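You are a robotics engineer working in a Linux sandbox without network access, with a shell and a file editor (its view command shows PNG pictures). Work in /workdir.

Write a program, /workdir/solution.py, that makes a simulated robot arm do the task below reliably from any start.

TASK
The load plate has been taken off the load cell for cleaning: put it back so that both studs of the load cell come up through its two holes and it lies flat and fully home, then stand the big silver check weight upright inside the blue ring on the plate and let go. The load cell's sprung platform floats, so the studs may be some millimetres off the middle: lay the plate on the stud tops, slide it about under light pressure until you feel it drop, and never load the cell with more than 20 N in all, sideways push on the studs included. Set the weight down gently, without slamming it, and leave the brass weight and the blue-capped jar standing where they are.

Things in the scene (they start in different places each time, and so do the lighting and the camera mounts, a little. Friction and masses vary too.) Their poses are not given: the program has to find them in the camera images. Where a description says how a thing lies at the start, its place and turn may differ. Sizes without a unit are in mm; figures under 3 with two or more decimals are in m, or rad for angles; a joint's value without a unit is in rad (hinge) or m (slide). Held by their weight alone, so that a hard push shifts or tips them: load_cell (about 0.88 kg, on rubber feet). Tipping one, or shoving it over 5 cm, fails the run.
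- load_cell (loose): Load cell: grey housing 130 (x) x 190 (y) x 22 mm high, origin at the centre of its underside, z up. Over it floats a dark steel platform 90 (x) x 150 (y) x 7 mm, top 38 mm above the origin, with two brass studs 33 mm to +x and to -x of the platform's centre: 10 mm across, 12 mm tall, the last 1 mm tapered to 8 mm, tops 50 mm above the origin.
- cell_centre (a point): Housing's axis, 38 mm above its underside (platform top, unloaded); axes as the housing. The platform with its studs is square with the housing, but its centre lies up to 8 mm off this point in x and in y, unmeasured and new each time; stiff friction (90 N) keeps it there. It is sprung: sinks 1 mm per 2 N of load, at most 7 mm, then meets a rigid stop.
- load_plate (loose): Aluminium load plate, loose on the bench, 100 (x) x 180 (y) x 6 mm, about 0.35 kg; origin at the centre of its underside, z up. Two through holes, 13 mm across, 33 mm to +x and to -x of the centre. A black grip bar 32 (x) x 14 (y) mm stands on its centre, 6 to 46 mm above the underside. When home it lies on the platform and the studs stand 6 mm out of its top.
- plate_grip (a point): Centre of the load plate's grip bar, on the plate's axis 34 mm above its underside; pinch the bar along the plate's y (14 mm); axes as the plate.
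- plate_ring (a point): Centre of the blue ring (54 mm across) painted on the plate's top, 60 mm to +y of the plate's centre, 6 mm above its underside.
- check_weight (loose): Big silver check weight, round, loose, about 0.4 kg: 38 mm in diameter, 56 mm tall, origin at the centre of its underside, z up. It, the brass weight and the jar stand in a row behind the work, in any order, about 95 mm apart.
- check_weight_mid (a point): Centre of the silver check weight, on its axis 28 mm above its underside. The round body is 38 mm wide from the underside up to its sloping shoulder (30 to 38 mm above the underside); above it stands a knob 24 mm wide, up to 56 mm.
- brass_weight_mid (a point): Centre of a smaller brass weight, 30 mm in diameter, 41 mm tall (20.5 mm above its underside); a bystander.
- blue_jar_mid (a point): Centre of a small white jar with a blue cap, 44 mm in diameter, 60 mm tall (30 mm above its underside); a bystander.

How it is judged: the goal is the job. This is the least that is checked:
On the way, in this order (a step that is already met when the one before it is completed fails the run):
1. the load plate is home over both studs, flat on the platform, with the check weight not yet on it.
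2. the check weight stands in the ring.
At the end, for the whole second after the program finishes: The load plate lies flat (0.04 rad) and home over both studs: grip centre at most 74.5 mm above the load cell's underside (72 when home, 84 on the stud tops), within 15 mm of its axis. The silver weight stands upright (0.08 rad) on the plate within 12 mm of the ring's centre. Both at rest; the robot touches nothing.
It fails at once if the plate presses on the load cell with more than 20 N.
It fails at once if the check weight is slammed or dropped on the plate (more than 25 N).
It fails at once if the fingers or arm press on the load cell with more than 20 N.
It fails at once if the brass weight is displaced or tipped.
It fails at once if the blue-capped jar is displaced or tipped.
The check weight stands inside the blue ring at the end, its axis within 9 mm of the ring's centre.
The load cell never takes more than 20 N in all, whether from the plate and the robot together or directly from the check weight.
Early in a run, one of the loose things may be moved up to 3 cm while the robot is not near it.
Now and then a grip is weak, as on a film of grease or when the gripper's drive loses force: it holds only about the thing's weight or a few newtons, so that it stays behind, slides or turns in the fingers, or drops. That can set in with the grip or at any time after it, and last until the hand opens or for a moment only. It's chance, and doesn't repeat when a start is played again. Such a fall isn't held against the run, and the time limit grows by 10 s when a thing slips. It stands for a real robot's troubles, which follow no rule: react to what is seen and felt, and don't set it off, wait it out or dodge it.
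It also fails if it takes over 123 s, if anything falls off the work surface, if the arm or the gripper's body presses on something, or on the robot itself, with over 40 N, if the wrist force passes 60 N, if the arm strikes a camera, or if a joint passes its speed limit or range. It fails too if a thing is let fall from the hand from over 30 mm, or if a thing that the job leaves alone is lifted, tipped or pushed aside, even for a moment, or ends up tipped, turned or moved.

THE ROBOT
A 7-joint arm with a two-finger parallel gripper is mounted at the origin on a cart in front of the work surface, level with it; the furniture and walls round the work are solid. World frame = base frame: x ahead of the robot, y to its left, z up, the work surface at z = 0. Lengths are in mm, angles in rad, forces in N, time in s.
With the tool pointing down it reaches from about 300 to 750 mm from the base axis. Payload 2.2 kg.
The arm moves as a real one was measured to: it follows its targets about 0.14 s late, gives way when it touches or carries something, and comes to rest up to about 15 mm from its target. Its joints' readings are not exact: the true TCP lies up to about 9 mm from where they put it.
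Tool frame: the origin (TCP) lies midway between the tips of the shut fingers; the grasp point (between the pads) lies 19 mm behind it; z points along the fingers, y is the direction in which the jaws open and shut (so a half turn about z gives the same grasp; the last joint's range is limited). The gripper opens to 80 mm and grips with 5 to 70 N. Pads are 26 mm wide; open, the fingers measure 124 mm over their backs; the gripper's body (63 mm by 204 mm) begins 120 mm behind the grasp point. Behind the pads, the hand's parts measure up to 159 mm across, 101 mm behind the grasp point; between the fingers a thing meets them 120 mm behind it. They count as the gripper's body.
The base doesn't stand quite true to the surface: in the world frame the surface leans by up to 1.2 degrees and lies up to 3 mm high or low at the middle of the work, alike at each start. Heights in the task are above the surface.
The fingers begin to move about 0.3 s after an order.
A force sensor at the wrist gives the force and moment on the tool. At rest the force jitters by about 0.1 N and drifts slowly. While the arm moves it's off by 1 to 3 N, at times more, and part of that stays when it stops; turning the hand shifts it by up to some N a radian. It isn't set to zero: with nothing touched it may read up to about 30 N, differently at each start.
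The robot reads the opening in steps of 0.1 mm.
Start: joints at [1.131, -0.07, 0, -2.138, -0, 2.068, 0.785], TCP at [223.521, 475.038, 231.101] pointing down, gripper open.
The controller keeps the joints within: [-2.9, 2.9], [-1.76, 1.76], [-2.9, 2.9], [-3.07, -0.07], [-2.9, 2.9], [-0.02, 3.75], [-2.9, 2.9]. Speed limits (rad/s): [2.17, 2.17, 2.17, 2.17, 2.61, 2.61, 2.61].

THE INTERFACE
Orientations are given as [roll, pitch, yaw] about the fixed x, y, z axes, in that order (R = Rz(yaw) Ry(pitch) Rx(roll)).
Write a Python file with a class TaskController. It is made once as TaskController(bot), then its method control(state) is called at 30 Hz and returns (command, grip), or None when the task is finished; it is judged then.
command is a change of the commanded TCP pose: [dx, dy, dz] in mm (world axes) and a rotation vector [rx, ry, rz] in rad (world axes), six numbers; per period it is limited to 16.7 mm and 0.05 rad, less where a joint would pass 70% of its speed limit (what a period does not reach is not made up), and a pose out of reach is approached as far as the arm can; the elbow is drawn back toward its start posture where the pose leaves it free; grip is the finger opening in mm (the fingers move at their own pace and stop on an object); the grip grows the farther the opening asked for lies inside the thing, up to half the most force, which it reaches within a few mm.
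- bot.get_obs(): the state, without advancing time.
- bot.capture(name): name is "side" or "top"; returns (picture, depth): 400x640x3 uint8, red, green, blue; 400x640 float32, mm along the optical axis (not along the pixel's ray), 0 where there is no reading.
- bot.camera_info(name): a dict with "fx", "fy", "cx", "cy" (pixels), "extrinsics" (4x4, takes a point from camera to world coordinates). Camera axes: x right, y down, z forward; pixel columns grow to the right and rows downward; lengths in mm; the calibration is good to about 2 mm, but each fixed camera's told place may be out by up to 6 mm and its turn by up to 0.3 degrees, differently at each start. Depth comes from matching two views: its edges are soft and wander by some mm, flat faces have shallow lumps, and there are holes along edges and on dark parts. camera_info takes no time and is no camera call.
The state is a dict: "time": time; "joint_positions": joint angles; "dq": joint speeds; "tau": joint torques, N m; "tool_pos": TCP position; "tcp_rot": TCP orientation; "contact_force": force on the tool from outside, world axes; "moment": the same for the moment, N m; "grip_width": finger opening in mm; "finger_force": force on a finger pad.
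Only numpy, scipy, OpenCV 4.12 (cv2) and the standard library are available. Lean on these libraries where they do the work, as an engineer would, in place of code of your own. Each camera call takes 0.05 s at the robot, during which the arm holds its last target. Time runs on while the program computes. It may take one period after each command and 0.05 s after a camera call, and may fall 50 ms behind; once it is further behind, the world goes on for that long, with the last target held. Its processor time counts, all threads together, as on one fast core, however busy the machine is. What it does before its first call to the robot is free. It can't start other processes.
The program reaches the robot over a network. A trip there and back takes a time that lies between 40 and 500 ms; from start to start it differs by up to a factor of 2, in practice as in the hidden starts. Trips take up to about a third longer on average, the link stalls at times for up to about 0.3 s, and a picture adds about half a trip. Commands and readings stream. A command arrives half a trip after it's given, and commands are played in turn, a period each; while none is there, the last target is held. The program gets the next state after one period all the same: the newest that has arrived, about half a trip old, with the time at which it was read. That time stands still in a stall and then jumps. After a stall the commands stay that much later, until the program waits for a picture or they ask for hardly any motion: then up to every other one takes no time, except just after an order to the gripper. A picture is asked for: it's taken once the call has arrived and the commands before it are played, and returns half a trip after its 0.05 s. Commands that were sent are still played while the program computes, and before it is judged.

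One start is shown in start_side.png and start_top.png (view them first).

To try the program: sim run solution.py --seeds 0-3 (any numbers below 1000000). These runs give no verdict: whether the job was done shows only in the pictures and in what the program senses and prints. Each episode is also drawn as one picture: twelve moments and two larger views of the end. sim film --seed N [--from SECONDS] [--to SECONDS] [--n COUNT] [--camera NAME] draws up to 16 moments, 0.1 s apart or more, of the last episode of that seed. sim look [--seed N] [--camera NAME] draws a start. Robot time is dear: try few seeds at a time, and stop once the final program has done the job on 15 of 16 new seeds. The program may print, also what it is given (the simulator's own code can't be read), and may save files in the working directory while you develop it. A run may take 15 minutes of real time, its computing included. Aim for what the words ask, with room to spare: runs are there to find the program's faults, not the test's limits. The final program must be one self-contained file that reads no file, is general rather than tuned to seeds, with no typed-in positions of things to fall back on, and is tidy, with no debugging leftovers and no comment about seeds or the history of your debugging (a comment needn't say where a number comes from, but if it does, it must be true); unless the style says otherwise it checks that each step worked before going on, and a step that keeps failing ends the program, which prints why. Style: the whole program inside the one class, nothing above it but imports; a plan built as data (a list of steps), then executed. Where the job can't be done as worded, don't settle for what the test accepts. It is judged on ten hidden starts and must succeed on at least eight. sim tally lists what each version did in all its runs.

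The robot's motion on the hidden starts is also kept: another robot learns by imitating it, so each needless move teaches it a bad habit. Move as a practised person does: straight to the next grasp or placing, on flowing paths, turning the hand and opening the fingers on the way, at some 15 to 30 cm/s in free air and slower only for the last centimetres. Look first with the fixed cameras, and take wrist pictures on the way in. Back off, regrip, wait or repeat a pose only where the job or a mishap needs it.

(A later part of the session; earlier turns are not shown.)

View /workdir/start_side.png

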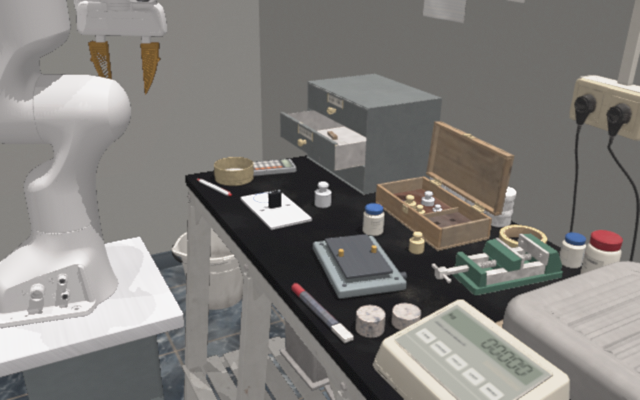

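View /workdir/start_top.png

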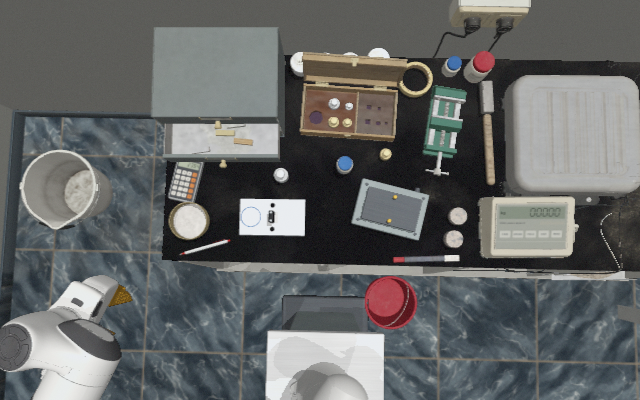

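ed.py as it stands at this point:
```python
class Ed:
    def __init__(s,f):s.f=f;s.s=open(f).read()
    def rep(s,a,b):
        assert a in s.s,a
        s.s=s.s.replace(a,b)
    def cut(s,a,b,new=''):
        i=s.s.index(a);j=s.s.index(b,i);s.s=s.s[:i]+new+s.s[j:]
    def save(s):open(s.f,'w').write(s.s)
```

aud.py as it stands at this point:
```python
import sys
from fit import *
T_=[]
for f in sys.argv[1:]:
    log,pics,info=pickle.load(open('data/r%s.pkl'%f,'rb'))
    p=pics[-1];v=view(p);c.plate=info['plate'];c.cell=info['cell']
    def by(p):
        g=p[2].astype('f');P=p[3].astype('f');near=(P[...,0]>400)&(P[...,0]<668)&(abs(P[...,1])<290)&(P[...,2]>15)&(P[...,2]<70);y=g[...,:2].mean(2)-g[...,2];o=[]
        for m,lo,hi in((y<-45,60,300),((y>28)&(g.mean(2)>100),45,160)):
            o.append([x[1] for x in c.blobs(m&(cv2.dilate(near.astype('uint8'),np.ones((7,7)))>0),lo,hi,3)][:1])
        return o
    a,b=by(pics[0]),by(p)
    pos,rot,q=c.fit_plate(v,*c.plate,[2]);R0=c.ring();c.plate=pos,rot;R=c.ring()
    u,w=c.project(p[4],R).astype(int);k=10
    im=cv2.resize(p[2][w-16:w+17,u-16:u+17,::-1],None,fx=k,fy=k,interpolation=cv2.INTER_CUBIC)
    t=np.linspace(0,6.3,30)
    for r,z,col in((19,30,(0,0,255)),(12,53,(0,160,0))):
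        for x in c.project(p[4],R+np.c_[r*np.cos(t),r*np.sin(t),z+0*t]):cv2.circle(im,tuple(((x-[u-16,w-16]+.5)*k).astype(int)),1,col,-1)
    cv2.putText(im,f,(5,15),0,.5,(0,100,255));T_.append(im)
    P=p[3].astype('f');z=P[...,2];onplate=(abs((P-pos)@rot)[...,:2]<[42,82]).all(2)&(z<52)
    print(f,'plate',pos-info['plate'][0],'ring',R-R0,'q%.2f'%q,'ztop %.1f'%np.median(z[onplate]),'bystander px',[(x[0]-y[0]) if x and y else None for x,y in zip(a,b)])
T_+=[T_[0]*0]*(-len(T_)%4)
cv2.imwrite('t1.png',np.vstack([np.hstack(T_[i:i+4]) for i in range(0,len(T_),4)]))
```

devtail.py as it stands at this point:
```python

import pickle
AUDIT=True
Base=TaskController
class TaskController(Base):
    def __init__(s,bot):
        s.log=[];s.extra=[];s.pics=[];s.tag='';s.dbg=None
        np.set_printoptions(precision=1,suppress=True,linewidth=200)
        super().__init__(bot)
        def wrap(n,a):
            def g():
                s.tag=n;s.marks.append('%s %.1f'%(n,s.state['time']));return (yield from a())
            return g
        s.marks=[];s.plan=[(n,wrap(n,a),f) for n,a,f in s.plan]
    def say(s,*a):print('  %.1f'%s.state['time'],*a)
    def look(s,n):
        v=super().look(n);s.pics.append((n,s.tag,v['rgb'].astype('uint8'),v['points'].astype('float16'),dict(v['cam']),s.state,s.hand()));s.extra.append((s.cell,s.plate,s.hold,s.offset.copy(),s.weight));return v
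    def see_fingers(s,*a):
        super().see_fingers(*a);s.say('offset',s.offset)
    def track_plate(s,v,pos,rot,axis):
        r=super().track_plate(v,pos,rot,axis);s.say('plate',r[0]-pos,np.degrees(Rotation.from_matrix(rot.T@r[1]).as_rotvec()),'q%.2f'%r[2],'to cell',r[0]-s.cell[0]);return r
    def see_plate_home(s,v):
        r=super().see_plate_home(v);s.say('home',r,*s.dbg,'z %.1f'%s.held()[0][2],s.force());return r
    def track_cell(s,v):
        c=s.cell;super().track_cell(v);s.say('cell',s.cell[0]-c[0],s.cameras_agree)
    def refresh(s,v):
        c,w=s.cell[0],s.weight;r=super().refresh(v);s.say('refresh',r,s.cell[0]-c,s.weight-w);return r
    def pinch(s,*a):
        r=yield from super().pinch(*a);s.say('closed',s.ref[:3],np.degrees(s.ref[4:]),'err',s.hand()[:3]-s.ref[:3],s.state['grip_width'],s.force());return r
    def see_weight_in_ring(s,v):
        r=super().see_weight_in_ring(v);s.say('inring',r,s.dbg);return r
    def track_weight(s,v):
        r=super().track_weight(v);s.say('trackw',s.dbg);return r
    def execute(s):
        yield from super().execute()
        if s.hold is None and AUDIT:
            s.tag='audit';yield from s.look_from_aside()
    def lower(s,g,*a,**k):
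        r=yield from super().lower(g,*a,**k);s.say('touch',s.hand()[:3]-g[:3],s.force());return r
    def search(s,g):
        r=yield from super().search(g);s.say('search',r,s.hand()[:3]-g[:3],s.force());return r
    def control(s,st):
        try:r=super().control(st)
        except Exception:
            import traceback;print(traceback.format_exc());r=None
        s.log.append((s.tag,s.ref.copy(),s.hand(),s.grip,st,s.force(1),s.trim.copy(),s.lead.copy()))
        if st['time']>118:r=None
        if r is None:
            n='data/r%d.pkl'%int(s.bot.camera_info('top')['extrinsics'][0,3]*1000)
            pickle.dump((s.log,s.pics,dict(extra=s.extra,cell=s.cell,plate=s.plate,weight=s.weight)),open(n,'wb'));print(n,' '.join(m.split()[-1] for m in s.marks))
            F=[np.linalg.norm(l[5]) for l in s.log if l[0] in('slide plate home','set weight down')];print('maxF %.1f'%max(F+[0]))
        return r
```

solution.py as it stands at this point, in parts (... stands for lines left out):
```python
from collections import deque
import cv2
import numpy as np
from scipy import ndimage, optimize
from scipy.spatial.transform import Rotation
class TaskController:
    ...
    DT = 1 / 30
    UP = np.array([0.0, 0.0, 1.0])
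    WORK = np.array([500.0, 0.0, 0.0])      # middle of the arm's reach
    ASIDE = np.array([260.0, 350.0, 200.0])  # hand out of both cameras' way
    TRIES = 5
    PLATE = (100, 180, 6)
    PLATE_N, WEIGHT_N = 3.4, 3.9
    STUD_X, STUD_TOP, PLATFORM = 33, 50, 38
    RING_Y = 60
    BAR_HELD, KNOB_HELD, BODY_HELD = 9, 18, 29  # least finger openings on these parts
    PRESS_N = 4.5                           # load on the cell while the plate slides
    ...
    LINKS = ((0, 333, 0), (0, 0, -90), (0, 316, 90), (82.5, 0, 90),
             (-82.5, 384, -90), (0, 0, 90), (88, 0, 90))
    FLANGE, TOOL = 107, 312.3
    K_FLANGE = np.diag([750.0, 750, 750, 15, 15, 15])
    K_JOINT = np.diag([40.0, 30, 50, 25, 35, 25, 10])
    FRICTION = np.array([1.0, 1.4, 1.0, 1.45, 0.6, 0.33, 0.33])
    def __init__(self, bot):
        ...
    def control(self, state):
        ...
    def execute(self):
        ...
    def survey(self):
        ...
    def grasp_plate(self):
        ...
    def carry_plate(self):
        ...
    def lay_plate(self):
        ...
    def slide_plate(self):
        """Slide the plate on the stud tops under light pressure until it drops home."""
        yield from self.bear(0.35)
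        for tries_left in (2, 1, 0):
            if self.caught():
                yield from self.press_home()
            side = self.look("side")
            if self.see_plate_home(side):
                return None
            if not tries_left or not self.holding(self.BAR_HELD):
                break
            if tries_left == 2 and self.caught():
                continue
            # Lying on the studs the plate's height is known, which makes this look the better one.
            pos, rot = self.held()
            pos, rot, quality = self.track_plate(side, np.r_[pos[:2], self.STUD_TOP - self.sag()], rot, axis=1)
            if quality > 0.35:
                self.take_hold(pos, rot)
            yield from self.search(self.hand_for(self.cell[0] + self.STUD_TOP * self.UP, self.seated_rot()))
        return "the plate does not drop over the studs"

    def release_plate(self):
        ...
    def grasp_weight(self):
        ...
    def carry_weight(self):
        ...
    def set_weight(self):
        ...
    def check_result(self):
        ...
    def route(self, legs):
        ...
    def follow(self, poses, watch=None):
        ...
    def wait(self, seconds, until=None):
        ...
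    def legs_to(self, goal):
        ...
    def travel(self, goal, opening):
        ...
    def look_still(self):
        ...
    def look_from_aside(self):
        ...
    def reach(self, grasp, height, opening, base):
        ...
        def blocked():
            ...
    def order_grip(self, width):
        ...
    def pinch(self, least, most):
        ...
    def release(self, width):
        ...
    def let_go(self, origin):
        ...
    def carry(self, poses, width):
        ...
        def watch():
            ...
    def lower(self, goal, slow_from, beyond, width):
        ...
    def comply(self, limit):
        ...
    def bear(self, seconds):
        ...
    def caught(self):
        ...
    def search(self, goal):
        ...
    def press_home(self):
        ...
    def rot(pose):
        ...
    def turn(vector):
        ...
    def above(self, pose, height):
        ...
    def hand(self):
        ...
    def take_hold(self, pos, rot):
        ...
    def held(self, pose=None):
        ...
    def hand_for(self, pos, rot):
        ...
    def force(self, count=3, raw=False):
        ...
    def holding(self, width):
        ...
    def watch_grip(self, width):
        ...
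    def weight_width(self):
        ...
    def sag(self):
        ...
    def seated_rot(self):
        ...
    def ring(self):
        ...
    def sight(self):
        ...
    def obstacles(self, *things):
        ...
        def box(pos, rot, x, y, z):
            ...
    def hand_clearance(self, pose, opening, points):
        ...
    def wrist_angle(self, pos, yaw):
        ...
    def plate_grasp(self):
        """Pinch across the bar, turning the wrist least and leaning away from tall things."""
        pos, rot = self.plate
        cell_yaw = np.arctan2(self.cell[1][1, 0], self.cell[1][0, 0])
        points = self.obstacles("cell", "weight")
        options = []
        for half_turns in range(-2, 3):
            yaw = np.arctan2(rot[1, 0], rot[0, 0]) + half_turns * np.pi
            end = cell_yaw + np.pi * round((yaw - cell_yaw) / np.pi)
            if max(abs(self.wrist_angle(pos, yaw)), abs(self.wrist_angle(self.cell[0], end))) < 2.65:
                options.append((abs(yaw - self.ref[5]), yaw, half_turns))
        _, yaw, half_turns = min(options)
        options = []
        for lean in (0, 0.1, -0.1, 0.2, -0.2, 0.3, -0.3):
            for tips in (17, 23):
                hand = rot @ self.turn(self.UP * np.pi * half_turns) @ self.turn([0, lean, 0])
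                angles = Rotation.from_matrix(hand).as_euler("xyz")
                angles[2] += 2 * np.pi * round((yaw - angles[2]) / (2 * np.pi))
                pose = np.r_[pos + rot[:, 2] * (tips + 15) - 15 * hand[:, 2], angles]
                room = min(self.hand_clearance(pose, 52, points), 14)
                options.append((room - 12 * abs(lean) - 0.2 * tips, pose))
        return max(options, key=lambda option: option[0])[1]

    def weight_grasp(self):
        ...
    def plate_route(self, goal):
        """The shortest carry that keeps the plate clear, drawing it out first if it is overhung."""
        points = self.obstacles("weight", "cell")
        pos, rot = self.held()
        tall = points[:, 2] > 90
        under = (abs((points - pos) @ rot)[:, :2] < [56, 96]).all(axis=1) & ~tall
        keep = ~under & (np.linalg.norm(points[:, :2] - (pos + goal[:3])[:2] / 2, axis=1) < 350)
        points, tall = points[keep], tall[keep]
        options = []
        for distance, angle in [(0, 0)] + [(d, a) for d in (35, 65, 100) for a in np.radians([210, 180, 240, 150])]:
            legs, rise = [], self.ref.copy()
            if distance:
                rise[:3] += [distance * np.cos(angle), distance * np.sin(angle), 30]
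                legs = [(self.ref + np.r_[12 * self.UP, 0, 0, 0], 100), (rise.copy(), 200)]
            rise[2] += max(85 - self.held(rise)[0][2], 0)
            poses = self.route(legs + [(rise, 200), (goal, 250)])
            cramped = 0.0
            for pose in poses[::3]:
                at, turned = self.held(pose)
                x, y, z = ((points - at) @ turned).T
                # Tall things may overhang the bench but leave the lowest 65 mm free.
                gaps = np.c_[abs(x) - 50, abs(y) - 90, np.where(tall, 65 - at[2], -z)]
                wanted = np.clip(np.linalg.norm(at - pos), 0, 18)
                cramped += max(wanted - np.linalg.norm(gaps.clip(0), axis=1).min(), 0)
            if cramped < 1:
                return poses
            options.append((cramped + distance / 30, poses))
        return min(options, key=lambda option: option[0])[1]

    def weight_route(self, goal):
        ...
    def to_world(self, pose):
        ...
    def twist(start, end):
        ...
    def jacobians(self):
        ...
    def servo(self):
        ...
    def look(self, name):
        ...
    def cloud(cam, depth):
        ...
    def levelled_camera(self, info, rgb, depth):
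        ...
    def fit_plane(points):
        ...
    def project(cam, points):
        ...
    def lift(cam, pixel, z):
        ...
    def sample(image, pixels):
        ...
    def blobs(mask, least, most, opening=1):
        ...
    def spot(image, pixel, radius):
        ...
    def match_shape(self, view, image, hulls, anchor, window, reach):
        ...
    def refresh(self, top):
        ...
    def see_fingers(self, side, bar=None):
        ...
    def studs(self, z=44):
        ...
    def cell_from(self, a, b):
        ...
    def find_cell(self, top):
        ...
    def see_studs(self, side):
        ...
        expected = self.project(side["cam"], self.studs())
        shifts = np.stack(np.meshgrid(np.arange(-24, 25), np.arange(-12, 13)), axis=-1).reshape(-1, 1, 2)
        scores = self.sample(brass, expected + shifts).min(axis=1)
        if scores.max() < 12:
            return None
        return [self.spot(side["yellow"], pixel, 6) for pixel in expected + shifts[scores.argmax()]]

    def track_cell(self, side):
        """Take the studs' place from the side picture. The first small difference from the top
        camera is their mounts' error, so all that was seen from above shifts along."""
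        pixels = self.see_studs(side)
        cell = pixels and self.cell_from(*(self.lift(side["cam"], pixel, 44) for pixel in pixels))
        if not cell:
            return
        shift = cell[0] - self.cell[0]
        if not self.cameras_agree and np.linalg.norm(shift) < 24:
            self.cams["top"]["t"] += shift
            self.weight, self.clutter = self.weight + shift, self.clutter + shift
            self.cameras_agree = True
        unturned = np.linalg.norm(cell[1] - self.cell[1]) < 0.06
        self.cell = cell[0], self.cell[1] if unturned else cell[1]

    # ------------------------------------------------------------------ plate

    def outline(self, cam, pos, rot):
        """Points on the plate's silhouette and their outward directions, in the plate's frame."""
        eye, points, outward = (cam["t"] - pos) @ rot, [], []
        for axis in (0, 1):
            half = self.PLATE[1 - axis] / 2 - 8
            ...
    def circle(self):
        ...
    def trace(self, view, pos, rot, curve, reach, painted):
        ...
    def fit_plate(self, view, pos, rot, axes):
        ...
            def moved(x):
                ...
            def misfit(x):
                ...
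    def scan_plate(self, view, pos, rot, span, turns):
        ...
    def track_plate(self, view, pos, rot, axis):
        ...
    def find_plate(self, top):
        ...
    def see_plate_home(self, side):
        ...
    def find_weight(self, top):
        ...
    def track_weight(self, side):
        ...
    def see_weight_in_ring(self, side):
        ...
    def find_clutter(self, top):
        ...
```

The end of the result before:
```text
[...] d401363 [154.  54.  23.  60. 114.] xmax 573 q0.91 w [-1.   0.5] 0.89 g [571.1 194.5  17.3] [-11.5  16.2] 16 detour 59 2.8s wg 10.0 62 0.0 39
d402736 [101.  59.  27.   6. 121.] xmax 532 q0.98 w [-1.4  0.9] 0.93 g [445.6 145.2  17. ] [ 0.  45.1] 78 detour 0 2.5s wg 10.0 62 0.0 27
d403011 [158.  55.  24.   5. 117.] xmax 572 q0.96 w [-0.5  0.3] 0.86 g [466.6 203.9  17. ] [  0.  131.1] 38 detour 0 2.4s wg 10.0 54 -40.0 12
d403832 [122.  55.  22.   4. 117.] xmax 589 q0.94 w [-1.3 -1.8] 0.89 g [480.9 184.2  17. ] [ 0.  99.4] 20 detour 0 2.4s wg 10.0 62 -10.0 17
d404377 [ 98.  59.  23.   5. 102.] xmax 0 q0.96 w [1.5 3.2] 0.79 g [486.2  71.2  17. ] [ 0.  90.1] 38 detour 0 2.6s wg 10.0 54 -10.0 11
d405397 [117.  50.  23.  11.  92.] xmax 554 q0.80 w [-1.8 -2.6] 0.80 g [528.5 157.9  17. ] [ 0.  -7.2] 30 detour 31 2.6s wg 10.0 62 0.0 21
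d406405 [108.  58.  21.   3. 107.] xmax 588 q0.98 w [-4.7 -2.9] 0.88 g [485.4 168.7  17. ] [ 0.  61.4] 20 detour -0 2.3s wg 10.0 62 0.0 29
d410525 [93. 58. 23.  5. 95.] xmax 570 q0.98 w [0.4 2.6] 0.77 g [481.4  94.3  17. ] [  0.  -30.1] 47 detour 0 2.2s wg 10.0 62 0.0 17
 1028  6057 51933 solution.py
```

```bash
cd /workdir; python3 - <<'E'
from ed import Ed
e=Ed('solution.py')
e.cut('        pos, rot = self.held()\n        tall','        options = []\n        for distance','''        points = points[np.linalg.norm(points[:, :2] - (self.ref + goal)[:2] / 2, axis=1) < 350]

        def gaps(pose):
            """Distances to the plate. Tall things may overhang it but leave the lowest 65 mm free."""
            pos, rot = self.held(pose)
            x, y, z = ((points - pos) @ rot).T
            below = np.where(points[:, 2] > 90, 65 - pos[2], -z)
            return np.linalg.norm(np.c_[abs(x) - 50, abs(y) - 90, below].clip(0), axis=1)

        wanted = np.minimum(gaps(self.ref) - 3, 18)
''')
e.cut('            cramped = 0.0','            if cramped < 1','            cramped = sum(np.max(wanted - gaps(pose), initial=0) for pose in poses[::3])\n')
e.rep('if cramped < 1:','if cramped < 3:')
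e.save()
E
OMP_NUM_THREADS=1 python3 off.py | awk '{for(i=1;i<=NF;i++){if($i=="xmax")a=$(i+1);if($i=="detour")b=$(i+1)" "$(i+2)};printf "%s %s %s | ",$1,a,b}'; grep -n "def " solution.py | awk '{print $3}' | cut -d'(' -f1 | sort | uniq -d; cat solution.py | sed -n 1,480p
```

```text
c0_871. 552 22 2.9s | c1_869. 559 0 2.0s | c2_867. 574 139 3.0s | c3_870. 532 0 2.2s | c4_912. 515 0 2.2s | c5_909. 541 -0 2.2s | d375018 569 22 2.9s | d375678 576 -0 2.7s | d377920 574 33 3.0s | d378101 490 0 2.2s | d379409 563 0 2.1s | d380424 580 0 2.3s | d381596 560 17 2.8s | d383045 584 23 3.1s | d384192 565 0 2.6s | d385050 516 0 2.4s | d385508 544 23 3.0s | d385939 567 0 2.5s | d387369 525 0 2.4s | d388255 579 11 3.0s | d392395 521 0 2.2s | d393067 527 -0 2.3s | d401363 573 59 2.8s | d402736 532 0 2.5s | d403011 572 0 2.4s | d403832 589 0 2.4s | d404377 0 0 2.6s | d405397 559 13 2.5s | d406405 588 -0 2.3s | d410525 570 0 2.2s | from collections import deque

import cv2
import numpy as np
from scipy import ndimage, optimize
from scipy.spatial.transform import Rotation


class TaskController:
    """Puts the load plate back on the load cell and stands the check weight in its ring.

    Places are in the bench frame: the world frame with the bench top as z = 0. A hand pose
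    is [x, y, z, roll, pitch, yaw] of the fingertips, with roll = pitch = 0 pointing down.
    Steps are generators that yield once a period and return None, or the reason they failed.
    """

    DT = 1 / 30
    UP = np.array([0.0, 0.0, 1.0])
    WORK = np.array([500.0, 0.0, 0.0])      # middle of the arm's reach
    ASIDE = np.array([260.0, 350.0, 200.0])  # hand out of both cameras' way
    TRIES = 5

    PLATE = (100, 180, 6)
    PLATE_N, WEIGHT_N = 3.4, 3.9
    STUD_X, STUD_TOP, PLATFORM = 33, 50, 38
    RING_Y = 60
    BAR_HELD, KNOB_HELD, BODY_HELD = 9, 18, 29  # least finger openings on these parts
    PRESS_N = 4.5                           # load on the cell while the plate slides

    # Arm model: link table (a, d, alpha), stiffness (N/m, N m/rad) and joint friction (N m).
    LINKS = ((0, 333, 0), (0, 0, -90), (0, 316, 90), (82.5, 0, 90),
             (-82.5, 384, -90), (0, 0, 90), (88, 0, 90))
    FLANGE, TOOL = 107, 312.3
    K_FLANGE = np.diag([750.0, 750, 750, 15, 15, 15])
    K_JOINT = np.diag([40.0, 30, 50, 25, 35, 25, 10])
    FRICTION = np.array([1.0, 1.4, 1.0, 1.45, 0.6, 0.33, 0.33])

    def __init__(self, bot):
        self.bot = bot
        self.state = bot.get_obs()
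        self.cams = {}
        self.slope = np.zeros(2)                    # lean of the bench in the world frame
        self.offset = np.array([0.0, 5.0, -4.0])    # true fingertips minus the arm's reading: first guess
        self.offset_cov = np.diag([25.0, 25.0, 2.0])
        self.ref = self.hand()
        self.sent = self.to_world(self.ref)
        self.aims = deque([self.sent] * 22, maxlen=22)
        self.forces = deque([self.state["contact_force"]], maxlen=10)
        self.trim, self.trim_axes = np.zeros(6), np.ones(6)
        self.lead, self.sense = np.zeros(6), np.zeros(7)
        self.grip, self.load, self.zero = 80.0, 0.0, np.zeros(3)
        self.cell = self.plate = self.weight = self.hold = self.clutter = None
        self.weight_is_fresh = self.cameras_agree = self.by_knob = self.just_picked = False

        # (step, action, step to go on from if it fails)
        self.plan = [
            ("survey", self.survey, "survey"),
            ("grasp plate", self.grasp_plate, "grasp plate"),
            ("carry plate", self.carry_plate, "grasp plate"),
            ("lay plate on studs", self.lay_plate, "grasp plate"),
            ("slide plate home", self.slide_plate, "grasp plate"),
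            ("release plate", self.release_plate, "release plate"),
            ("grasp weight", self.grasp_weight, "grasp weight"),
            ("carry weight", self.carry_weight, "grasp weight"),
            ("set weight down", self.set_weight, "grasp weight"),
            ("check result", self.check_result, "grasp weight"),
        ]
        self.script = self.execute()

    def control(self, state):
        self.state = state
        self.forces.append(state["contact_force"])
        try:
            next(self.script)
        except StopIteration:
            return None
        return self.servo(), self.grip

    def execute(self):
        names = [step[0] for step in self.plan]
        failures = dict.fromkeys(names, 0)
        index = 0
        while index < len(self.plan):
            name, action, fallback = self.plan[index]
            trouble = yield from action()
            if trouble is None:
                index += 1
                continue
            failures[name] += 1
            print(f"{self.state['time']:.1f} s, {name}: {trouble}")
            if failures[name] >= self.TRIES:
                print(f"Giving up: '{name}' failed {self.TRIES} times.")
                return
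            self.trim_axes[:] = 1
            index = names.index(fallback)
        print(f"Done after {self.state['time']:.1f} s.")

    # ------------------------------------------------------------------ steps

    def survey(self):
        """Find everything from above."""
        top = self.look("top")
        self.cell, self.plate, self.weight = self.find_cell(top), self.find_plate(top), self.find_weight(top)
        yield
        for name in ("cell", "plate", "weight"):
            if getattr(self, name) is None:
                return f"the {name} is not seen"
        self.slope = top["cam"]["slope"]
        self.ref = self.hand()
        self.clutter = self.find_clutter(top)

    def grasp_plate(self):
        """Pinch the grip bar, after a last look from the side in case the plate has moved."""
        if self.holding(self.BAR_HELD):
            return None
        lost = yield from self.let_go(self.plate[0])
        for last_look in (lost, True):
            if last_look:
                found = self.find_plate((yield from self.look_from_aside()))
                if found is None:
                    return "the plate is not seen"
                self.plate = found
            yield from self.travel(self.above(self.plate_grasp(), 50), 52)
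            side = yield from self.look_still()
            self.see_fingers(side)
            pos, rot, quality = self.track_plate(side, *self.plate, axis=2)
            if quality > 0.5:
                self.plate = pos, rot
            if quality > 0.5 or last_look:
                break
        trouble = yield from self.reach(self.plate_grasp(), 50, 52, self.plate[0])
        if trouble:
            return trouble
        yield from self.order_grip(0)
        self.refresh(self.look("top"))
        trouble = yield from self.pinch(self.BAR_HELD, 18)
        if trouble is None:
            # The pads square the bar up, centre it between them and give a little under it.
            pos, rot = self.plate
            jaw = self.rot(self.hand())[:, 1]
            self.take_hold(pos - 1.2 * self.UP, self.turn(np.cross(rot[:, 1], jaw) * np.sign(rot[:, 1] @ jaw)) @ rot)
            self.hold[0][1], self.load = 0, self.PLATE_N
        return trouble

    def carry_plate(self):
        """Bring the plate above and a little behind the studs, where both are in view."""
        goal = self.hand_for(self.cell[0] + 36 * self.sight() + 98 * self.UP, self.seated_rot())
        return (yield from self.carry(self.plate_route(goal), self.BAR_HELD))

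    def lay_plate(self):
        """Line the holes up with the studs by sight and lower the plate until it touches."""
        side = yield from self.look_still()
        if not self.holding(self.BAR_HELD):
            return "the load has slipped"
        self.track_cell(side)
        pos, rot, quality = self.track_plate(side, *self.held(), axis=1)
        if quality > 0.35:
            # The bar is between the pads, so a plate that seems well short of them has slid down.
            hand, ray = self.hand(), pos - side["cam"]["t"]
            jaw = self.rot(hand)[:, 1]
            farther = (hand[:3] - pos) @ jaw / (ray @ jaw)
            self.take_hold(pos + ray * farther * (farther * np.linalg.norm(ray) > 14), rot)
        goal = self.hand_for(self.cell[0] + self.STUD_TOP * self.UP, self.seated_rot())
        return (yield from self.lower(goal, 6, 26, self.BAR_HELD))

    def slide_plate(self):
        """Slide the plate on the stud tops under light pressure until it drops home."""
        yield from self.bear(0.35)
        for tries_left in (2, 1, 0):
            if self.caught():
                yield from self.press_home()
            side = self.look("side")
            if self.see_plate_home(side):
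                return None
            if not tries_left or not self.holding(self.BAR_HELD):
                break
            if tries_left == 2 and self.caught():
                continue
            # Lying on the studs the plate's height is known, which makes this look the better one.
            pos, rot = self.held()
            pos, rot, quality = self.track_plate(side, np.r_[pos[:2], self.STUD_TOP - self.sag()], rot, axis=1)
            if quality > 0.35:
                self.take_hold(pos, rot)
            yield from self.search(self.hand_for(self.cell[0] + self.STUD_TOP * self.UP, self.seated_rot()))
        return "the plate does not drop over the studs"

    def release_plate(self):
        yield from self.order_grip(44)
        self.weight_is_fresh = self.refresh(self.look("top"))
        return (yield from self.release(24))

    def grasp_weight(self):
        """Pinch the weight's body, looking for it first unless it has just been seen."""
        if self.holding(self.KNOB_HELD):
            return None
        lost = yield from self.let_go(self.weight)
        if not self.weight_is_fresh:
            found = None
            if not lost:
                grasp, opening = self.weight_grasp()
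                yield from self.travel(self.above(grasp, 70), opening)
                found = self.track_weight((yield from self.look_still()))
            if found is None:
                found = self.find_weight((yield from self.look_from_aside()))
            if found is None:
                return "the weight is not seen standing"
            self.weight = found
        self.weight_is_fresh = False
        grasp, opening = self.weight_grasp()
        trouble = yield from self.reach(grasp, 70, opening, self.weight)
        if trouble:
            return trouble
        yield from self.order_grip(0)
        trouble = yield from self.pinch(self.BODY_HELD, 42)
        if trouble is None:
            self.take_hold(self.weight, self.turn(self.UP * self.hand()[5]))
            self.hold[0][1], self.load, self.by_knob = 0, self.WEIGHT_N, False
        return trouble

    def carry_weight(self):
        """Bring the weight over the ring. If it has slid down to its knob it hangs lower."""
        if not self.by_knob and not self.holding(self.BODY_HELD):
            self.hold[0][:] = self.hold[1] @ [0, 0, -44]
            self.by_knob = True
        goal = self.hand_for(self.ring() + (28 if self.by_knob else 14) * self.UP, self.turn(self.UP * self.ref[5]))
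        return (yield from self.carry(self.weight_route(goal), self.weight_width()))

    def set_weight(self):
        """Lower the weight until the plate bears it, then let go."""
        yield from self.wait(0.35)
        goal = self.hand_for(self.ring(), self.turn(self.UP * self.ref[5]))
        trouble = yield from self.lower(goal, 20 if self.by_knob else 8, 22, self.weight_width())
        if trouble:
            return trouble
        if not (yield from self.bear(0)):
            return "the plate does not take the weight"
        self.weight = self.ring()
        yield from self.order_grip(56)
        return (yield from self.release(44))

    def check_result(self):
        """Draw the hand back and see that the weight stands in the ring."""
        yield from self.follow(self.route([(self.above(self.ref, 75), 160)]))
        if self.see_weight_in_ring(self.look("side")):
            return None
        found = self.find_weight((yield from self.look_from_aside()))
        if found is None:
            return "the weight is not seen standing"
        if np.linalg.norm((found - self.ring())[:2]) > 7:
            self.weight, self.weight_is_fresh = found, True
            return "the weight stands off the ring"
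        return None

    # ------------------------------------------------------------------ moves

    def route(self, legs):
        """Poses, one a period, along overlapping straight legs given as (pose, mm/s)."""
        steps, start, here = np.zeros((900, 6)), 0, self.ref
        for pose, speed in legs:
            move = pose - here
            seconds = max(np.linalg.norm(move[:3]) / speed, np.abs(move[3:]).max() / 1.1)
            if seconds < 0.004:
                continue
            ramp = np.hanning(int(np.clip(6 + 2 * np.linalg.norm(move[:3]) ** 0.5, 8, 20)))
            profile = np.convolve(np.ones(int(np.ceil(seconds / self.DT))), ramp)
            steps[start:start + len(profile)] += np.outer(profile / profile.sum(), move)
            start, here = start + len(profile) - int(0.65 * len(ramp)), pose
        moving = np.flatnonzero(steps.any(axis=1))
        return self.ref + np.cumsum(steps[:moving[-1] + 1 if len(moving) else 1], axis=0)

    def follow(self, poses, watch=None):
        for pose in poses:
            self.ref = pose.copy()
            yield
            trouble = watch and watch()
            if trouble:
                return trouble
        return None

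    def wait(self, seconds, until=None):
        for _ in range(round(seconds / self.DT)):
            if until and until():
                return
            yield

    def legs_to(self, goal):
        """Legs that take the empty hand, over everything low, to a pose above its next grasp."""
        near = np.linalg.norm(goal[:2] - self.ref[:2]) < 55 and abs(goal[5] - self.ref[5]) < 0.6
        if self.ref[2] > 160 or near and self.ref[2] > goal[2] - 15:
            return [(goal, 280)]
        rise = self.ref.copy()
        rise[2] = max(self.ref[2], goal[2], 0 if near else 112)
        return [(rise, 220), (goal, 250)]

    def travel(self, goal, opening):
        self.grip = opening
        yield from self.follow(self.route(self.legs_to(goal)))

    def look_still(self):
        yield from self.wait(0.2)
        return self.look("side")

    def look_from_aside(self):
        yield from self.travel(np.r_[self.ASIDE, 0, 0, np.clip(self.ref[5], -0.5, 3)], self.grip)
        return self.look("top")

    def reach(self, grasp, height, opening, base):
        """Come down on a grasp pose, slowly if the thing is on the load cell, feeling for obstacles."""
        def blocked():
            if self.hand()[2] > grasp[2] + height - 12:
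                self.zero = self.force(6, raw=True)
            return "the fingers met something" if self.force()[2] > 6 else None

        self.grip, self.zero = opening, self.force(6, raw=True)
        legs = self.legs_to(self.above(grasp, height)) + [(grasp, 85 if base[2] < 3 else 18)]
        trouble = yield from self.follow(self.route(legs), blocked)
        if trouble is None:
            yield from self.wait(1.2, lambda: blocked() or np.linalg.norm(self.hand()[:3] - grasp[:3]) < 8)
            trouble = blocked()
        if trouble:
            yield from self.follow(self.route([(self.above(grasp, height), 150)]))
        return trouble

    def order_grip(self, width):
        self.grip = width
        self.trim_axes[:] = 0
        yield

    def pinch(self, least, most):
        yield from self.wait(2.0, lambda: self.state["grip_width"] < least
                             or self.state["grip_width"] < most and self.state["finger_force"] > 2)
        yield from self.wait(0.4, lambda: self.state["finger_force"] > 32)
        self.trim_axes[:], self.just_picked = 1, True
        if not least < self.state["grip_width"] < most:
            return f"the fingers closed to {self.state['grip_width']:.1f} mm"
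        return None

    def release(self, width):
        yield from self.wait(2.5, lambda: self.state["grip_width"] > width)
        if self.state["grip_width"] <= width:
            return "the fingers do not open"
        self.hold, self.load = None, 0.0
        self.trim_axes[:] = 1
        return None

    def let_go(self, origin):
        """Open a hand that has missed or lost its load. True if it was lost far from origin."""
        lost = self.hold is not None and np.linalg.norm((self.held()[0] - origin)[:2]) > 50
        if self.grip == 0:
            yield from self.order_grip(52)
            yield from self.release(40)
        return lost

    def carry(self, poses, width):
        """Follow a route with a load. If the grip fades while lifting, put it back and grip afresh."""
        start, picked, self.just_picked = self.ref.copy(), self.just_picked, False

        def watch():
            lifting = picked and np.linalg.norm((self.ref - start)[:2]) < 6
            return self.watch_grip(width) or (lifting and self.state["finger_force"] < 25 and "the grip is weak")

        trouble = yield from self.follow(poses, watch)
        if trouble and self.holding(width):
            back = self.route([(start, 60 if start[2] < 40 else 18)])
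            if not (yield from self.follow(back, lambda: self.watch_grip(width))):
                wide = self.state["grip_width"] + 6
                yield from self.order_grip(wide + 6)
                yield from self.wait(1.5, lambda: self.state["grip_width"] > wide)
                yield from self.order_grip(0)
                yield from self.pinch(width, wide)
        if trouble and not self.holding(width):
            yield from self.wait(0.25)
        return trouble

    def lower(self, goal, slow_from, beyond, width):
        """Glide to a little above goal, then sink slowly until the load touches down."""
        up = np.r_[self.UP, 0, 0, 0]
        poses = self.route([(goal + slow_from * up, 50), (goal - beyond * up, 13)])
        self.zero = self.force(4, raw=True)
        outcome = yield from self.follow(poses, lambda: self.watch_grip(width) or self.force()[2] > 2 and "touch")
        if outcome != "touch":
            return outcome or "nothing is felt under the load"
        self.trim_axes[2:5] = 0
        return None

    def comply(self, limit):
        """One period of pressing lightly down while giving way to sideways push beyond limit."""
        force = self.force()
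        lack = self.PRESS_N - force[2]
        self.ref[2] -= np.clip(3.2 * (lack - np.clip(lack, -1.5, 0.5)), -15, 13) * self.DT
        push = np.linalg.norm(force[:2])
        if push > limit:
            self.ref[:2] += force[:2] * (1 - limit / push) * 2.0 * self.DT

    def bear(self, seconds):
        """Press on until the load cell has borne the load for a moment. True if it has."""
        for _ in range(round(3.5 / self.DT)):
            seconds -= self.DT * (self.force()[2] > 3)
            if seconds < 0:
                return True
            self.comply(3)
            yield
        return False

    def caught(self):
        """True if the plate is felt below the stud tops, or held sideways by a stud."""
        return self.held()[0][2] + self.sag() < self.STUD_TOP - 3.5 or np.linalg.norm(self.force()[:2]) > 4.5

    def search(self, goal):
        """Slide to goal and on in a widening spiral, until a stud is felt to find its hole."""
        angle = np.linspace(0, 6 * np.pi, 300)[50:]
        # The side camera is least sure along its line of sight, so the spiral is longer that way.
        along = self.sight()[:2] * (1 if (goal - self.hand())[:3] @ self.sight() > 0 else -1)
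        turns = angle[:, None] / (2 * np.pi) * np.c_[np.cos(angle), np.sin(angle)]
        spiral = goal[:2] + (turns + 0.35 * turns / np.linalg.norm(turns, axis=1, keepdims=True)) @ [
            4 * along, 2.4 * along[::-1] * [-1, 1]]
        track = np.vstack([self.ref[:2], goal[:2], goal[:2] + 3.5 * along, spiral])
        length = np.r_[0, np.cumsum(np.linalg.norm(np.diff(track, axis=0), axis=1))]
        done = 0.0
        self.trim_axes[[0, 1, 5]] = 1
        for _ in range(round(16 / self.DT)):
            self.comply(np.inf)
            if self.force()[2] > 1.5:
                done += (12 if length[1] - done > 6 else 6) * self.DT
            self.ref[:2] = [np.interp(done, length, track[:, k]) for k in (0, 1)]
            self.ref[3:] += np.clip(goal[3:] - self.ref[3:], -0.004, 0.004)
            yield
            if self.caught() or done > length[-1] or not self.holding(self.BAR_HELD):
                return

    def press_home(self):
        """Follow the plate down the studs, turning it to and fro if it hangs on one of them."""
        self.trim_axes[:] = 0
        yaw, hung = self.ref[5], 0.0
        for _ in range(round(7 / self.DT)):
            self.comply(1.5)
            if self.force()[2] > 2.8:
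                if self.held()[0][2] + self.sag() < self.PLATFORM + 4:
                    break
                hung += self.DT
                self.ref[5] = yaw + 0.06 * np.sin(1.6 * max(hung - 0.5, 0))
            yield

    # ------------------------------------------------------------------ hand and load

    @staticmethod
    def rot(pose):
        return Rotation.from_euler("xyz", pose[3:]).as_matrix()

    @staticmethod
    def turn(vector):
        return cv2.Rodrigues(np.asarray(vector, float))[0]

    def above(self, pose, height):
        return pose + np.r_[height * self.rot(pose)[:, 2], 0, 0, 0]

    def hand(self):
        pos, (roll, pitch, yaw) = self.state["tool_pos"], self.state["tcp_rot"]
        pos = pos + self.offset - self.UP * (self.slope @ (pos - self.WORK)[:2])
        return np.r_[pos, roll % (2 * np.pi) - np.pi, pitch, yaw]

    def take_hold(self, pos, rot):
        hand = self.hand()
        self.hold = (pos - hand[:3]) @ self.rot(hand), self.rot(hand).T @ rot

    def held(self, pose=None):
        pose = self.hand() if pose is None else pose
        return pose[:3] + self.rot(pose) @ self.hold[0], self.rot(pose) @ self.hold[1]

    def hand_for(self, pos, rot):
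        """The hand pose that puts the held thing at pos, rot."""
        rot = rot @ self.hold[1].T
        angles = Rotation.from_matrix(rot).as_euler("xyz")
        angles[2] += 2 * np.pi * round((self.ref[5] - angles[2]) / (2 * np.pi))
        return np.r_[pos - rot @ self.hold[0], angles]

    def force(self, count=3, raw=False):
        return np.mean(list(self.forces)[-count:], axis=0) - (0 if raw else self.zero)

    def holding(self, width):
```

```bash
cd /workdir; python3 - <<'E'
from ed import Ed
e=Ed('solution.py')
e.rep('import ndimage, optimize','import optimize')
e.cut('    def track_cell(self','    # ------------------------------------------------------------------ plate','''    def track_cell(self, side, other_shift=None):
        """Take the studs' place from the side picture. A small difference from the top camera is
        the error of their mounts, so all that was seen from above shifts along. If the difference
        at another thing is given the smaller one counts, as either may have been moved."""
        pixels = self.see_studs(side)
        cell = pixels and self.cell_from(*(self.lift(side["cam"], pixel, 44) for pixel in pixels))
        if not cell:
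            return
        shift = cell[0] - self.cell[0]
        if other_shift is not None:
            shift = min(shift, other_shift * [1, 1, 0], key=np.linalg.norm)
        if np.linalg.norm(shift) < 22:
            self.cams["top"]["t"] += shift
            self.weight, self.clutter = self.weight + shift, self.clutter + shift
        unturned = np.linalg.norm(cell[1] - self.cell[1]) < 0.06
        self.cell = cell[0], self.cell[1] if unturned else cell[1]

''')
e.rep('''            if quality > 0.5:
                self.plate = pos, rot''','''            if quality > 0.5:
                self.track_cell(side, pos - self.plate[0])
                self.plate = pos, rot''')
e.rep(' = self.cameras_agree','')
e.rep('''        yield from self.wait(0.35)
        goal = self.hand_for(self.ring(), self.turn(self.UP * self.ref[5]))
        trouble = yield from self.lower(goal, 20 if self.by_knob else 8, 22, self.weight_width())''','''        goal = self.hand_for(self.ring(), self.turn(self.UP * self.ref[5]))
        trouble = yield from self.lower(goal, 20 if self.by_knob else 13, 22, self.weight_width(), settle=14)''')
e.rep('(28 if self.by_knob else 14)','(28 if self.by_knob else 13)')
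e.cut('    def lower(','        outcome =','''    def lower(self, goal, slow_from, beyond, width, settle=0):
        """Glide to a little above goal, then sink slowly until the load touches down.
        The force is zeroed after the first settle periods, once the last move has died away."""
        up = np.r_[self.UP, 0, 0, 0]
        poses = self.route([(goal + slow_from * up, 50), (goal - beyond * up, 13)])
        yield from self.follow(poses[:settle])
        self.zero = self.force(5, raw=True)
''')
e.rep('''        outcome = yield from self.follow(poses, lambda: self.watch_grip(width) or self.force()[2] > 2 and "touch")''','''        outcome = yield from self.follow(poses[settle:],
                                         lambda: self.watch_grip(width) or self.force()[2] > 2 and "touch")''')
# a step may be skipped
e.rep('''            self.weight = found
        self.weight_is_fresh = False
''','''            self.weight = found
        if np.linalg.norm((self.weight - self.ring())[:2]) < 7:
            return None
        self.weight_is_fresh = False
''')
e.rep('''        if not self.by_knob and not self.holding(self.BODY_HELD):''','''        if self.hold is None:
            return None
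        if not self.by_knob and not self.holding(self.BODY_HELD):''')
e.rep('''        """Lower the weight until the plate bears it, then let go."""
''','''        """Lower the weight until the plate bears it, then let go."""
        if self.hold is None:
            return None
''')
e.rep('''        """Pinch the weight's body, looking for it first unless it has just been seen."""''','''        """Pinch the weight's body, looking for it first unless it has just been seen.
        One that has slipped out and stands in the ring is left there."""''')
e.rep('''        yield from self.follow(self.route([(self.above(self.ref, 75), 160)]))''','''        if self.ref[2] < 125:
            yield from self.follow(self.route([(self.above(self.ref, 75), 160)]))''')
e.save()
e=Ed('devtail.py')
e.rep("def track_cell(s,v):","def track_cell(s,v,*a):")
e.rep("super().track_cell(v);s.say('cell',s.cell[0]-c[0],s.cameras_agree)","w=s.weight;super().track_cell(v,*a);s.say('cell',s.cell[0]-c[0],'shift',s.weight-w)")
e.rep("        s.log.append(","""        f=FAULT.get(int(s.bot.camera_info('top')['extrinsics'][0,3]*1000))
        if f and r is not None:
            if s.tag==f[0]:s.nf=getattr(s,'nf',0)+1
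            if f[1]*30<getattr(s,'nf',0) and getattr(s,'ng',0)<f[2]*30:s.ng=getattr(s,'ng',0)+1;r=(r[0],f[3])
        s.log.append(""")
e.rep("AUDIT=True","AUDIT=True\nFAULT={}")
e.rep("print('maxF %.1f'%max(F+[0]))","W=[(round(l[4]['time'],1),l[0],round(l[4]['finger_force'])) for l in s.log if l[0].split()[0] in('carry','lay','slide','set') and l[3]==0 and l[4]['finger_force']<30];print('maxF %.1f'%max(F+[0]),'weak',W[:2],W[-1:],len(W))")
e.save()
E
cat > gf.sh <<'E'
cat solution.py devtail.py | sed "s/^FAULT={}/FAULT=$2/" > dev.py; sim run dev.py --seeds $1 | grep -v -E "printed:|drawn" | sed "s/  peaks.*limit):/ /" | tee last.txt; python3 aud.py $(grep -o 'data/r[0-9]*' last.txt | cut -c7-)
E
sh gf.sh 14-17 "{380424:('carry plate',1.2,.35,20),384192:('carry plate',2.4,.35,20),377920:('carry weight',1.0,.35,44),401363:('set weight down',0.3,.3,42)}"
```

```text
seed 14: ran (58.89 s, 0.41 s of it while the program computed)
  {'wrist_N': 5.2, 'joint_speed': 0.46}
      3.2 offset [-5.4  4.2 -5. ]
      3.2 plate [-0.1 -4.5  0. ] [0.  0.  0.4] q0.93 to cell [ 32.7 293.3   0. ]
      3.2 cell [ 1.2 -2.7  0. ] shift [ 1.2 -2.7  0. ]
      4.9 refresh True [ 0. -0.  0.] [-14.2   4.7   0. ]
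      5.5 closed [524.3 148.4  17. ] [ 0.  12.6] err [-0.8  1.  -2.7] 12.322 [ 0.1 -1.4 -0.2]
    8.0 s, carry plate: the load has slipped
      15.4 offset [-5.8  4.4 -5. ]
      15.4 plate [-2.  -0.4  0.1] [-0.  -0.   1.5] q0.42 to cell [ 28.  154.9  17.8]
      19.1 refresh True [0.  0.1 0. ] [-0.1  0.1  0. ]
      19.7 closed [523.   12.1  34.1] [ 3.6 11.8] err [0.1 0.1 0.8] 12.221 [-0.3  0.1  1.4]
    20.9 s, carry plate: the load has slipped
      23.0 offset [-6.5  4.3 -5.3]
      23.0 plate [-2.8 -4.1  1.1] [0.  0.  2.7] q0.44 to cell [ 27.2 151.2  18.7]
      29.1 offset [-6.   4.1 -5.3]
      29.1 plate [-6.2 -3.3  1.2] [ 0.  -0.   3.6] q0.44 to cell [ 23.9 148.3  18.7]
      32.9 refresh True [-0.  0.  0.] [0. 0. 0.]
      33.5 closed [523.5   8.7  33.9] [ 5.4 11.5] err [ 0.1 -0.3  1. ] 12.019 [-0.   0.3  1.3]
      36.3 cell [-0.6 -1.2  0. ] shift [-0.6 -1.2  0. ]
      36.3 plate [3.1 5.5 0. ] [0.  6.6 0. ] q0.35 to cell [ 20.3  38.1 100.2]
      39.0 touch [ 0.1  0.6 -1.6] [-0.2  0.7  2. ]
      39.8 home False [12.6 13.1  0. ] 0.3 [[-6.  -5.5]] False z 46.7 [-0.3  0.6  4.6]
      39.8 plate [ 2.5  6.1 -0.4] [0.  4.3 0. ] q0.55 to cell [ 3.1  6.7 47.3]
      40.7 search None [ 1.   4.2 -5. ] [0.5 1.1 2.6]
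      42.2 offset [ 1.2  9.4 -5.8]
      42.2 home True [ 0.4 -0.6  0. ] 0.68 [[103.   60.5]] True z 32.8 [-0.2  1.1  3.3]
      42.5 refresh True [0. 0. 0.] [ 0.2 -0.   0. ]
      46.6 closed [ 623.9 -144.7   10. ] [  0.  -39.2] err [-0.1  2.1 -1.8] 32.825 [-0.2 -0.6 -0.7]
      51.2 touch [ 0.2  0.4 -1. ] [-0.6  0.4  2.2]
      53.4 inring True [ 1.7 -3.9 29. ]
    Done after 53.4 s.
    data/r380424.pkl 0.0 0.3 5.5 8.0 19.7 20.9 33.5 35.7 39.0 42.2 42.9 46.6 49.3 52.0
    maxF 5.7 weak [(7.2, 'carry plate', 4), (7.3, 'carry plate', 0)] [(20.8, 'carry plate', 0)] 51
seed 15: ran (52.56 s, 0.3 s of it while the program computed)
  {'wrist_N': 5.23, 'joint_speed': 0.57}
      3.2 offset [-0.4 10.7 -2.4]
      3.2 plate [ -8.4 -17.8   0. ] [ 0.  0. -0.] q0.91 to cell [-29.6 342.9   0. ]
      3.2 cell [4.  5.8 0. ] shift [4.  5.8 0. ]
      5.3 refresh True [-0.  0.  0.] [-0.1 -0.   0. ]
      5.9 closed [461.7 170.2  17. ] [ 0.  33.4] err [-3.6 -0.2 -2. ] 12.120000000000001 [-0.3 -0.4 -0.2]
      9.3 cell [-1.2 -1.8  0. ] shift [-1.2 -1.8  0. ]
      9.3 plate [-4.1 -4.6 -0. ] [0. 0. 0.] q0.64 to cell [17.4 25.9 96.2]
      9.3 touch [18.1 25.9 46.7] [0.8 0.1 2.3]
      13.3 home False [ 8.9 11.3  0. ] 0.43 [[45.2 -2.5]] False z 84.5 [ 0.8 -0.1  2.2]
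    13.3 s, slide plate home: the plate does not drop over the studs
      21.6 offset [-1.4  8.2 -3.6]
      21.6 plate [ 5.   5.4 -1.3] [ 0.   0.  -1.3] q0.56 to cell [28.4 48.  37.2]
      21.6 cell [-3.6  1.8  0. ] shift [-3.6  1.8  0. ]
      25.7 refresh False [0. 0. 0.] [0. 0. 0.]
      26.3 closed [ 524.5 -117.    59.8] [  2.6 -14.3] err [-0.4 -1.4  1.2] 11.918 [-0.3 -0.6  0.7]
      28.2 cell [ 3.5 -2.   0. ] shift [ 3.5 -2.   0. ]
      28.2 plate [ 1.9  7.2 -0.2] [-0.   2.9  0. ] q0.45 to cell [15.5 39.8 93.3]
      31.2 touch [ 0.5 -0.4 -3.5] [-0.7 -0.7  2. ]
      32.3 home False [ 7.3 14.8  0. ] 0.74 [[3.2 9.5]] False z 44.8 [-1.2 -1.   5.1]
      32.3 plate [-4.2 -1.  -0. ] [0. 0. 0.] q0.78 to cell [-3.2 -1.2 47.5]
      33.3 search None [ 0.   0.8 -4.5] [ 0.8 -2.4  1.2]
      34.8 offset [ 2.6 12.  -3.6]
      34.8 home True [ 2.1 -0.5  0. ] 0.77 [[95. 59.]] True z 35.4 [-1.1 -0.8  4.5]
      35.3 refresh True [0. 0. 0.] [ 2.8 10.9  0. ]
      39.5 closed [552.4 -11.8  10. ] [  0.  -14.1] err [ 2.5 -1.8  1.3] 33.633 [-0.  -0.4 -0.4]
      44.4 touch [0.2 0.8 0.1] [-0.6  0.4  2.1]
      46.9 inring True [ 4.3 -1.9 31.2]
    Done after 46.9 s.
    data/r384192.pkl 0.0 0.5 5.9 8.4 9.3 13.3 26.3 27.4 31.2 34.8 35.6 39.5 42.5 45.3
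    maxF 5.7 weak [(9.3, 'slide plate home', 0), (9.3, 'slide plate home', 0)] [(12.8, 'slide plate home', 0)] 105
seed 16: ran (57.3 s, 0.24 s of it while the program computed)
  {'wrist_N': 5.12, 'joint_speed': 0.45}
      3.2 offset [-1.7  0.4 -5.5]
      3.2 plate [3.3 1.3 0. ] [0.  0.  0.3] q0.93 to cell [ 50.6 330.1   0. ]
      3.2 cell [6.1 4.9 0. ] shift [3.3 1.3 0. ]
      5.0 refresh True [-2.8 -3.6  0. ] [ 0.4 -0.3  0. ]
      5.5 closed [568.2 193.2  17.1] [-5.7 17.3] err [ 0.3  2.4 -1.7] 12.322 [ 0.4 -0.2 -0. ]
      9.1 cell [0.3 0.1 0. ] shift [0.3 0.1 0. ]
      9.1 plate [6.4 4.6 0. ] [0. 0. 0.] q0.78 to cell [23.2 33.1 95.5]
      12.1 touch [ 0.8  1.8 -3.4] [-0.7  0.6  2.1]
      14.0 offset [ 1.6  3.2 -3.8]
      14.0 home True [0.  0.8 0. ] 0.7 [[ 56.3 102.5]] True z 35.6 [0.6 2.7 4. ]
      14.4 refresh True [0. 0. 0.] [-0.5  0.2  0. ]
      18.2 closed [ 635.5 -112.    10. ] [ -0.  -24.7] err [-2.3 -0.2 -1.9] 34.542 [-1.   0.2  0. ]
    20.6 s, carry weight: the load has slipped
    25.2 s, grasp weight: the weight is not seen standing
      28.6 trackw (array([-18., -11.]), 0.5030956268310547)
    32.7 s, grasp weight: the weight is not seen standing
      36.1 trackw (array([-18., -11.]), 0.5052496194839478)
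    40.3 s, grasp weight: the weight is not seen standing
      43.7 trackw (array([-18., -11.]), 0.49965807795524597)
    48.0 s, grasp weight: the weight is not seen standing
      51.3 trackw (array([-18., -11.]), 0.5020007491111755)
    55.5 s, grasp weight: the weight is not seen standing
    Giving up: 'grasp weight' failed 5 times.
    data/r377920.pkl 0.0 0.3 5.5 8.5 12.1 14.0 14.7 18.2 20.6 25.2 32.7 40.3 48.0
    maxF 4.8 weak [(19.8, 'carry weight', 11), (19.8, 'carry weight', 0)] [(20.6, 'carry weight', 0)] 25
seed 17: ran (34.78 s, 0.23 s of it while the program computed)
  {'wrist_N': 5.22, 'joint_speed': 0.55}
      3.6 offset [-7.5 -0.3 -6.6]
      3.6 plate [-1.8 -9.2  0. ] [0.  0.  0.4] q0.90 to cell [ 70.2 233.7   0. ]
      3.6 cell [ 1.2 -5.1  0. ] shift [ 1.2 -5.1  0. ]
      5.8 refresh True [15.4 15.9  0. ] [0. 0. 0.]
      6.3 closed [569.7 192.6  17.3] [-11.5  16.6] err [ 0.3  1.9 -1.1] 12.019 [-0.4  0.1 -0.2]
      8.5 closed [569.7 192.6  17.3] [-11.5  16.6] err [ 4.4 -0.1  0.3] 11.817 [-0.7  0.4 -0.1]
    8.5 s, carry plate: the grip is weak
      12.1 cell [-2.  -2.5  0. ] shift [-2.  -2.5  0. ]
      12.1 plate [ 1.3 -1.6  0. ] [0. 0. 0.] q0.70 to cell [12.9 31.8 91.6]
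      15.1 touch [ 1.8  2.2 -0.7] [-0.3  0.5  2.1]
      16.3 home False [11.2 -4.6  0. ] 0.35 [[-1.  -0.5]] False z 47.4 [-1.2  1.4  5.7]
      16.3 plate [ 0.4  3.1 -0. ] [0. 0. 0.] q0.73 to cell [ 3.3  5.2 47.1]
      17.1 search None [ 0.2  0.5 -4.8] [-0.   1.4  1.6]
      18.6 offset [-6.5  0.4 -4.3]
      18.6 home True [-0.1  0.7  0. ] 0.77 [[101.5  99.5]] True z 37.9 [-0.5  0.6  4.6]
      19.2 refresh True [0. 0. 0.] [-0.1  0.3  0. ]
      23.3 closed [624.9 -80.4  10. ] [ 0.  -3.8] err [-0.4  0.2  0.9] 32.825 [-0.8 -0.5  0.2]
      27.0 touch [-0.9  0.5  9.4] [-0.1  0.1  2.1]
      29.5 inring True [ 0.1  3.  27.4]
    Done after 29.5 s.
    data/r401363.pkl 0.0 0.5 6.3 8.5 8.5 11.2 15.1 18.6 19.4 23.3 25.9 27.9
    maxF 6.7 weak [(6.5, 'carry plate', 21), (6.5, 'carry plate', 18)] [(27.0, 'set weight down', 0)] 39
4 run
380424 plate [-0.6 -1.1  0. ] ring [-0.7 -1.1  0. ] q0.84 ztop 40.4 bystander px [array([-2.2,  1.3]), array([0., 0.])]
384192 plate [ 1.1 -0.1  0. ] ring [0.5 0.  0. ] q0.73 ztop 40.5 bystander px [array([0., 0.]), array([ 0. , -0.1])]
377920 plate [-0.1 -2.   0. ] ring [-0.7 -2.   0. ] q0.72 ztop 42.8 bystander px [array([0., 0.]), array([-0.1,  0.1])]
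401363 plate [-0.5 -1.2  0. ] ring [-0.7 -1.2  0. ] q0.83 ztop 40.2 bystander px [array([0., 0.]), array([ 0. , -0.1])]
```

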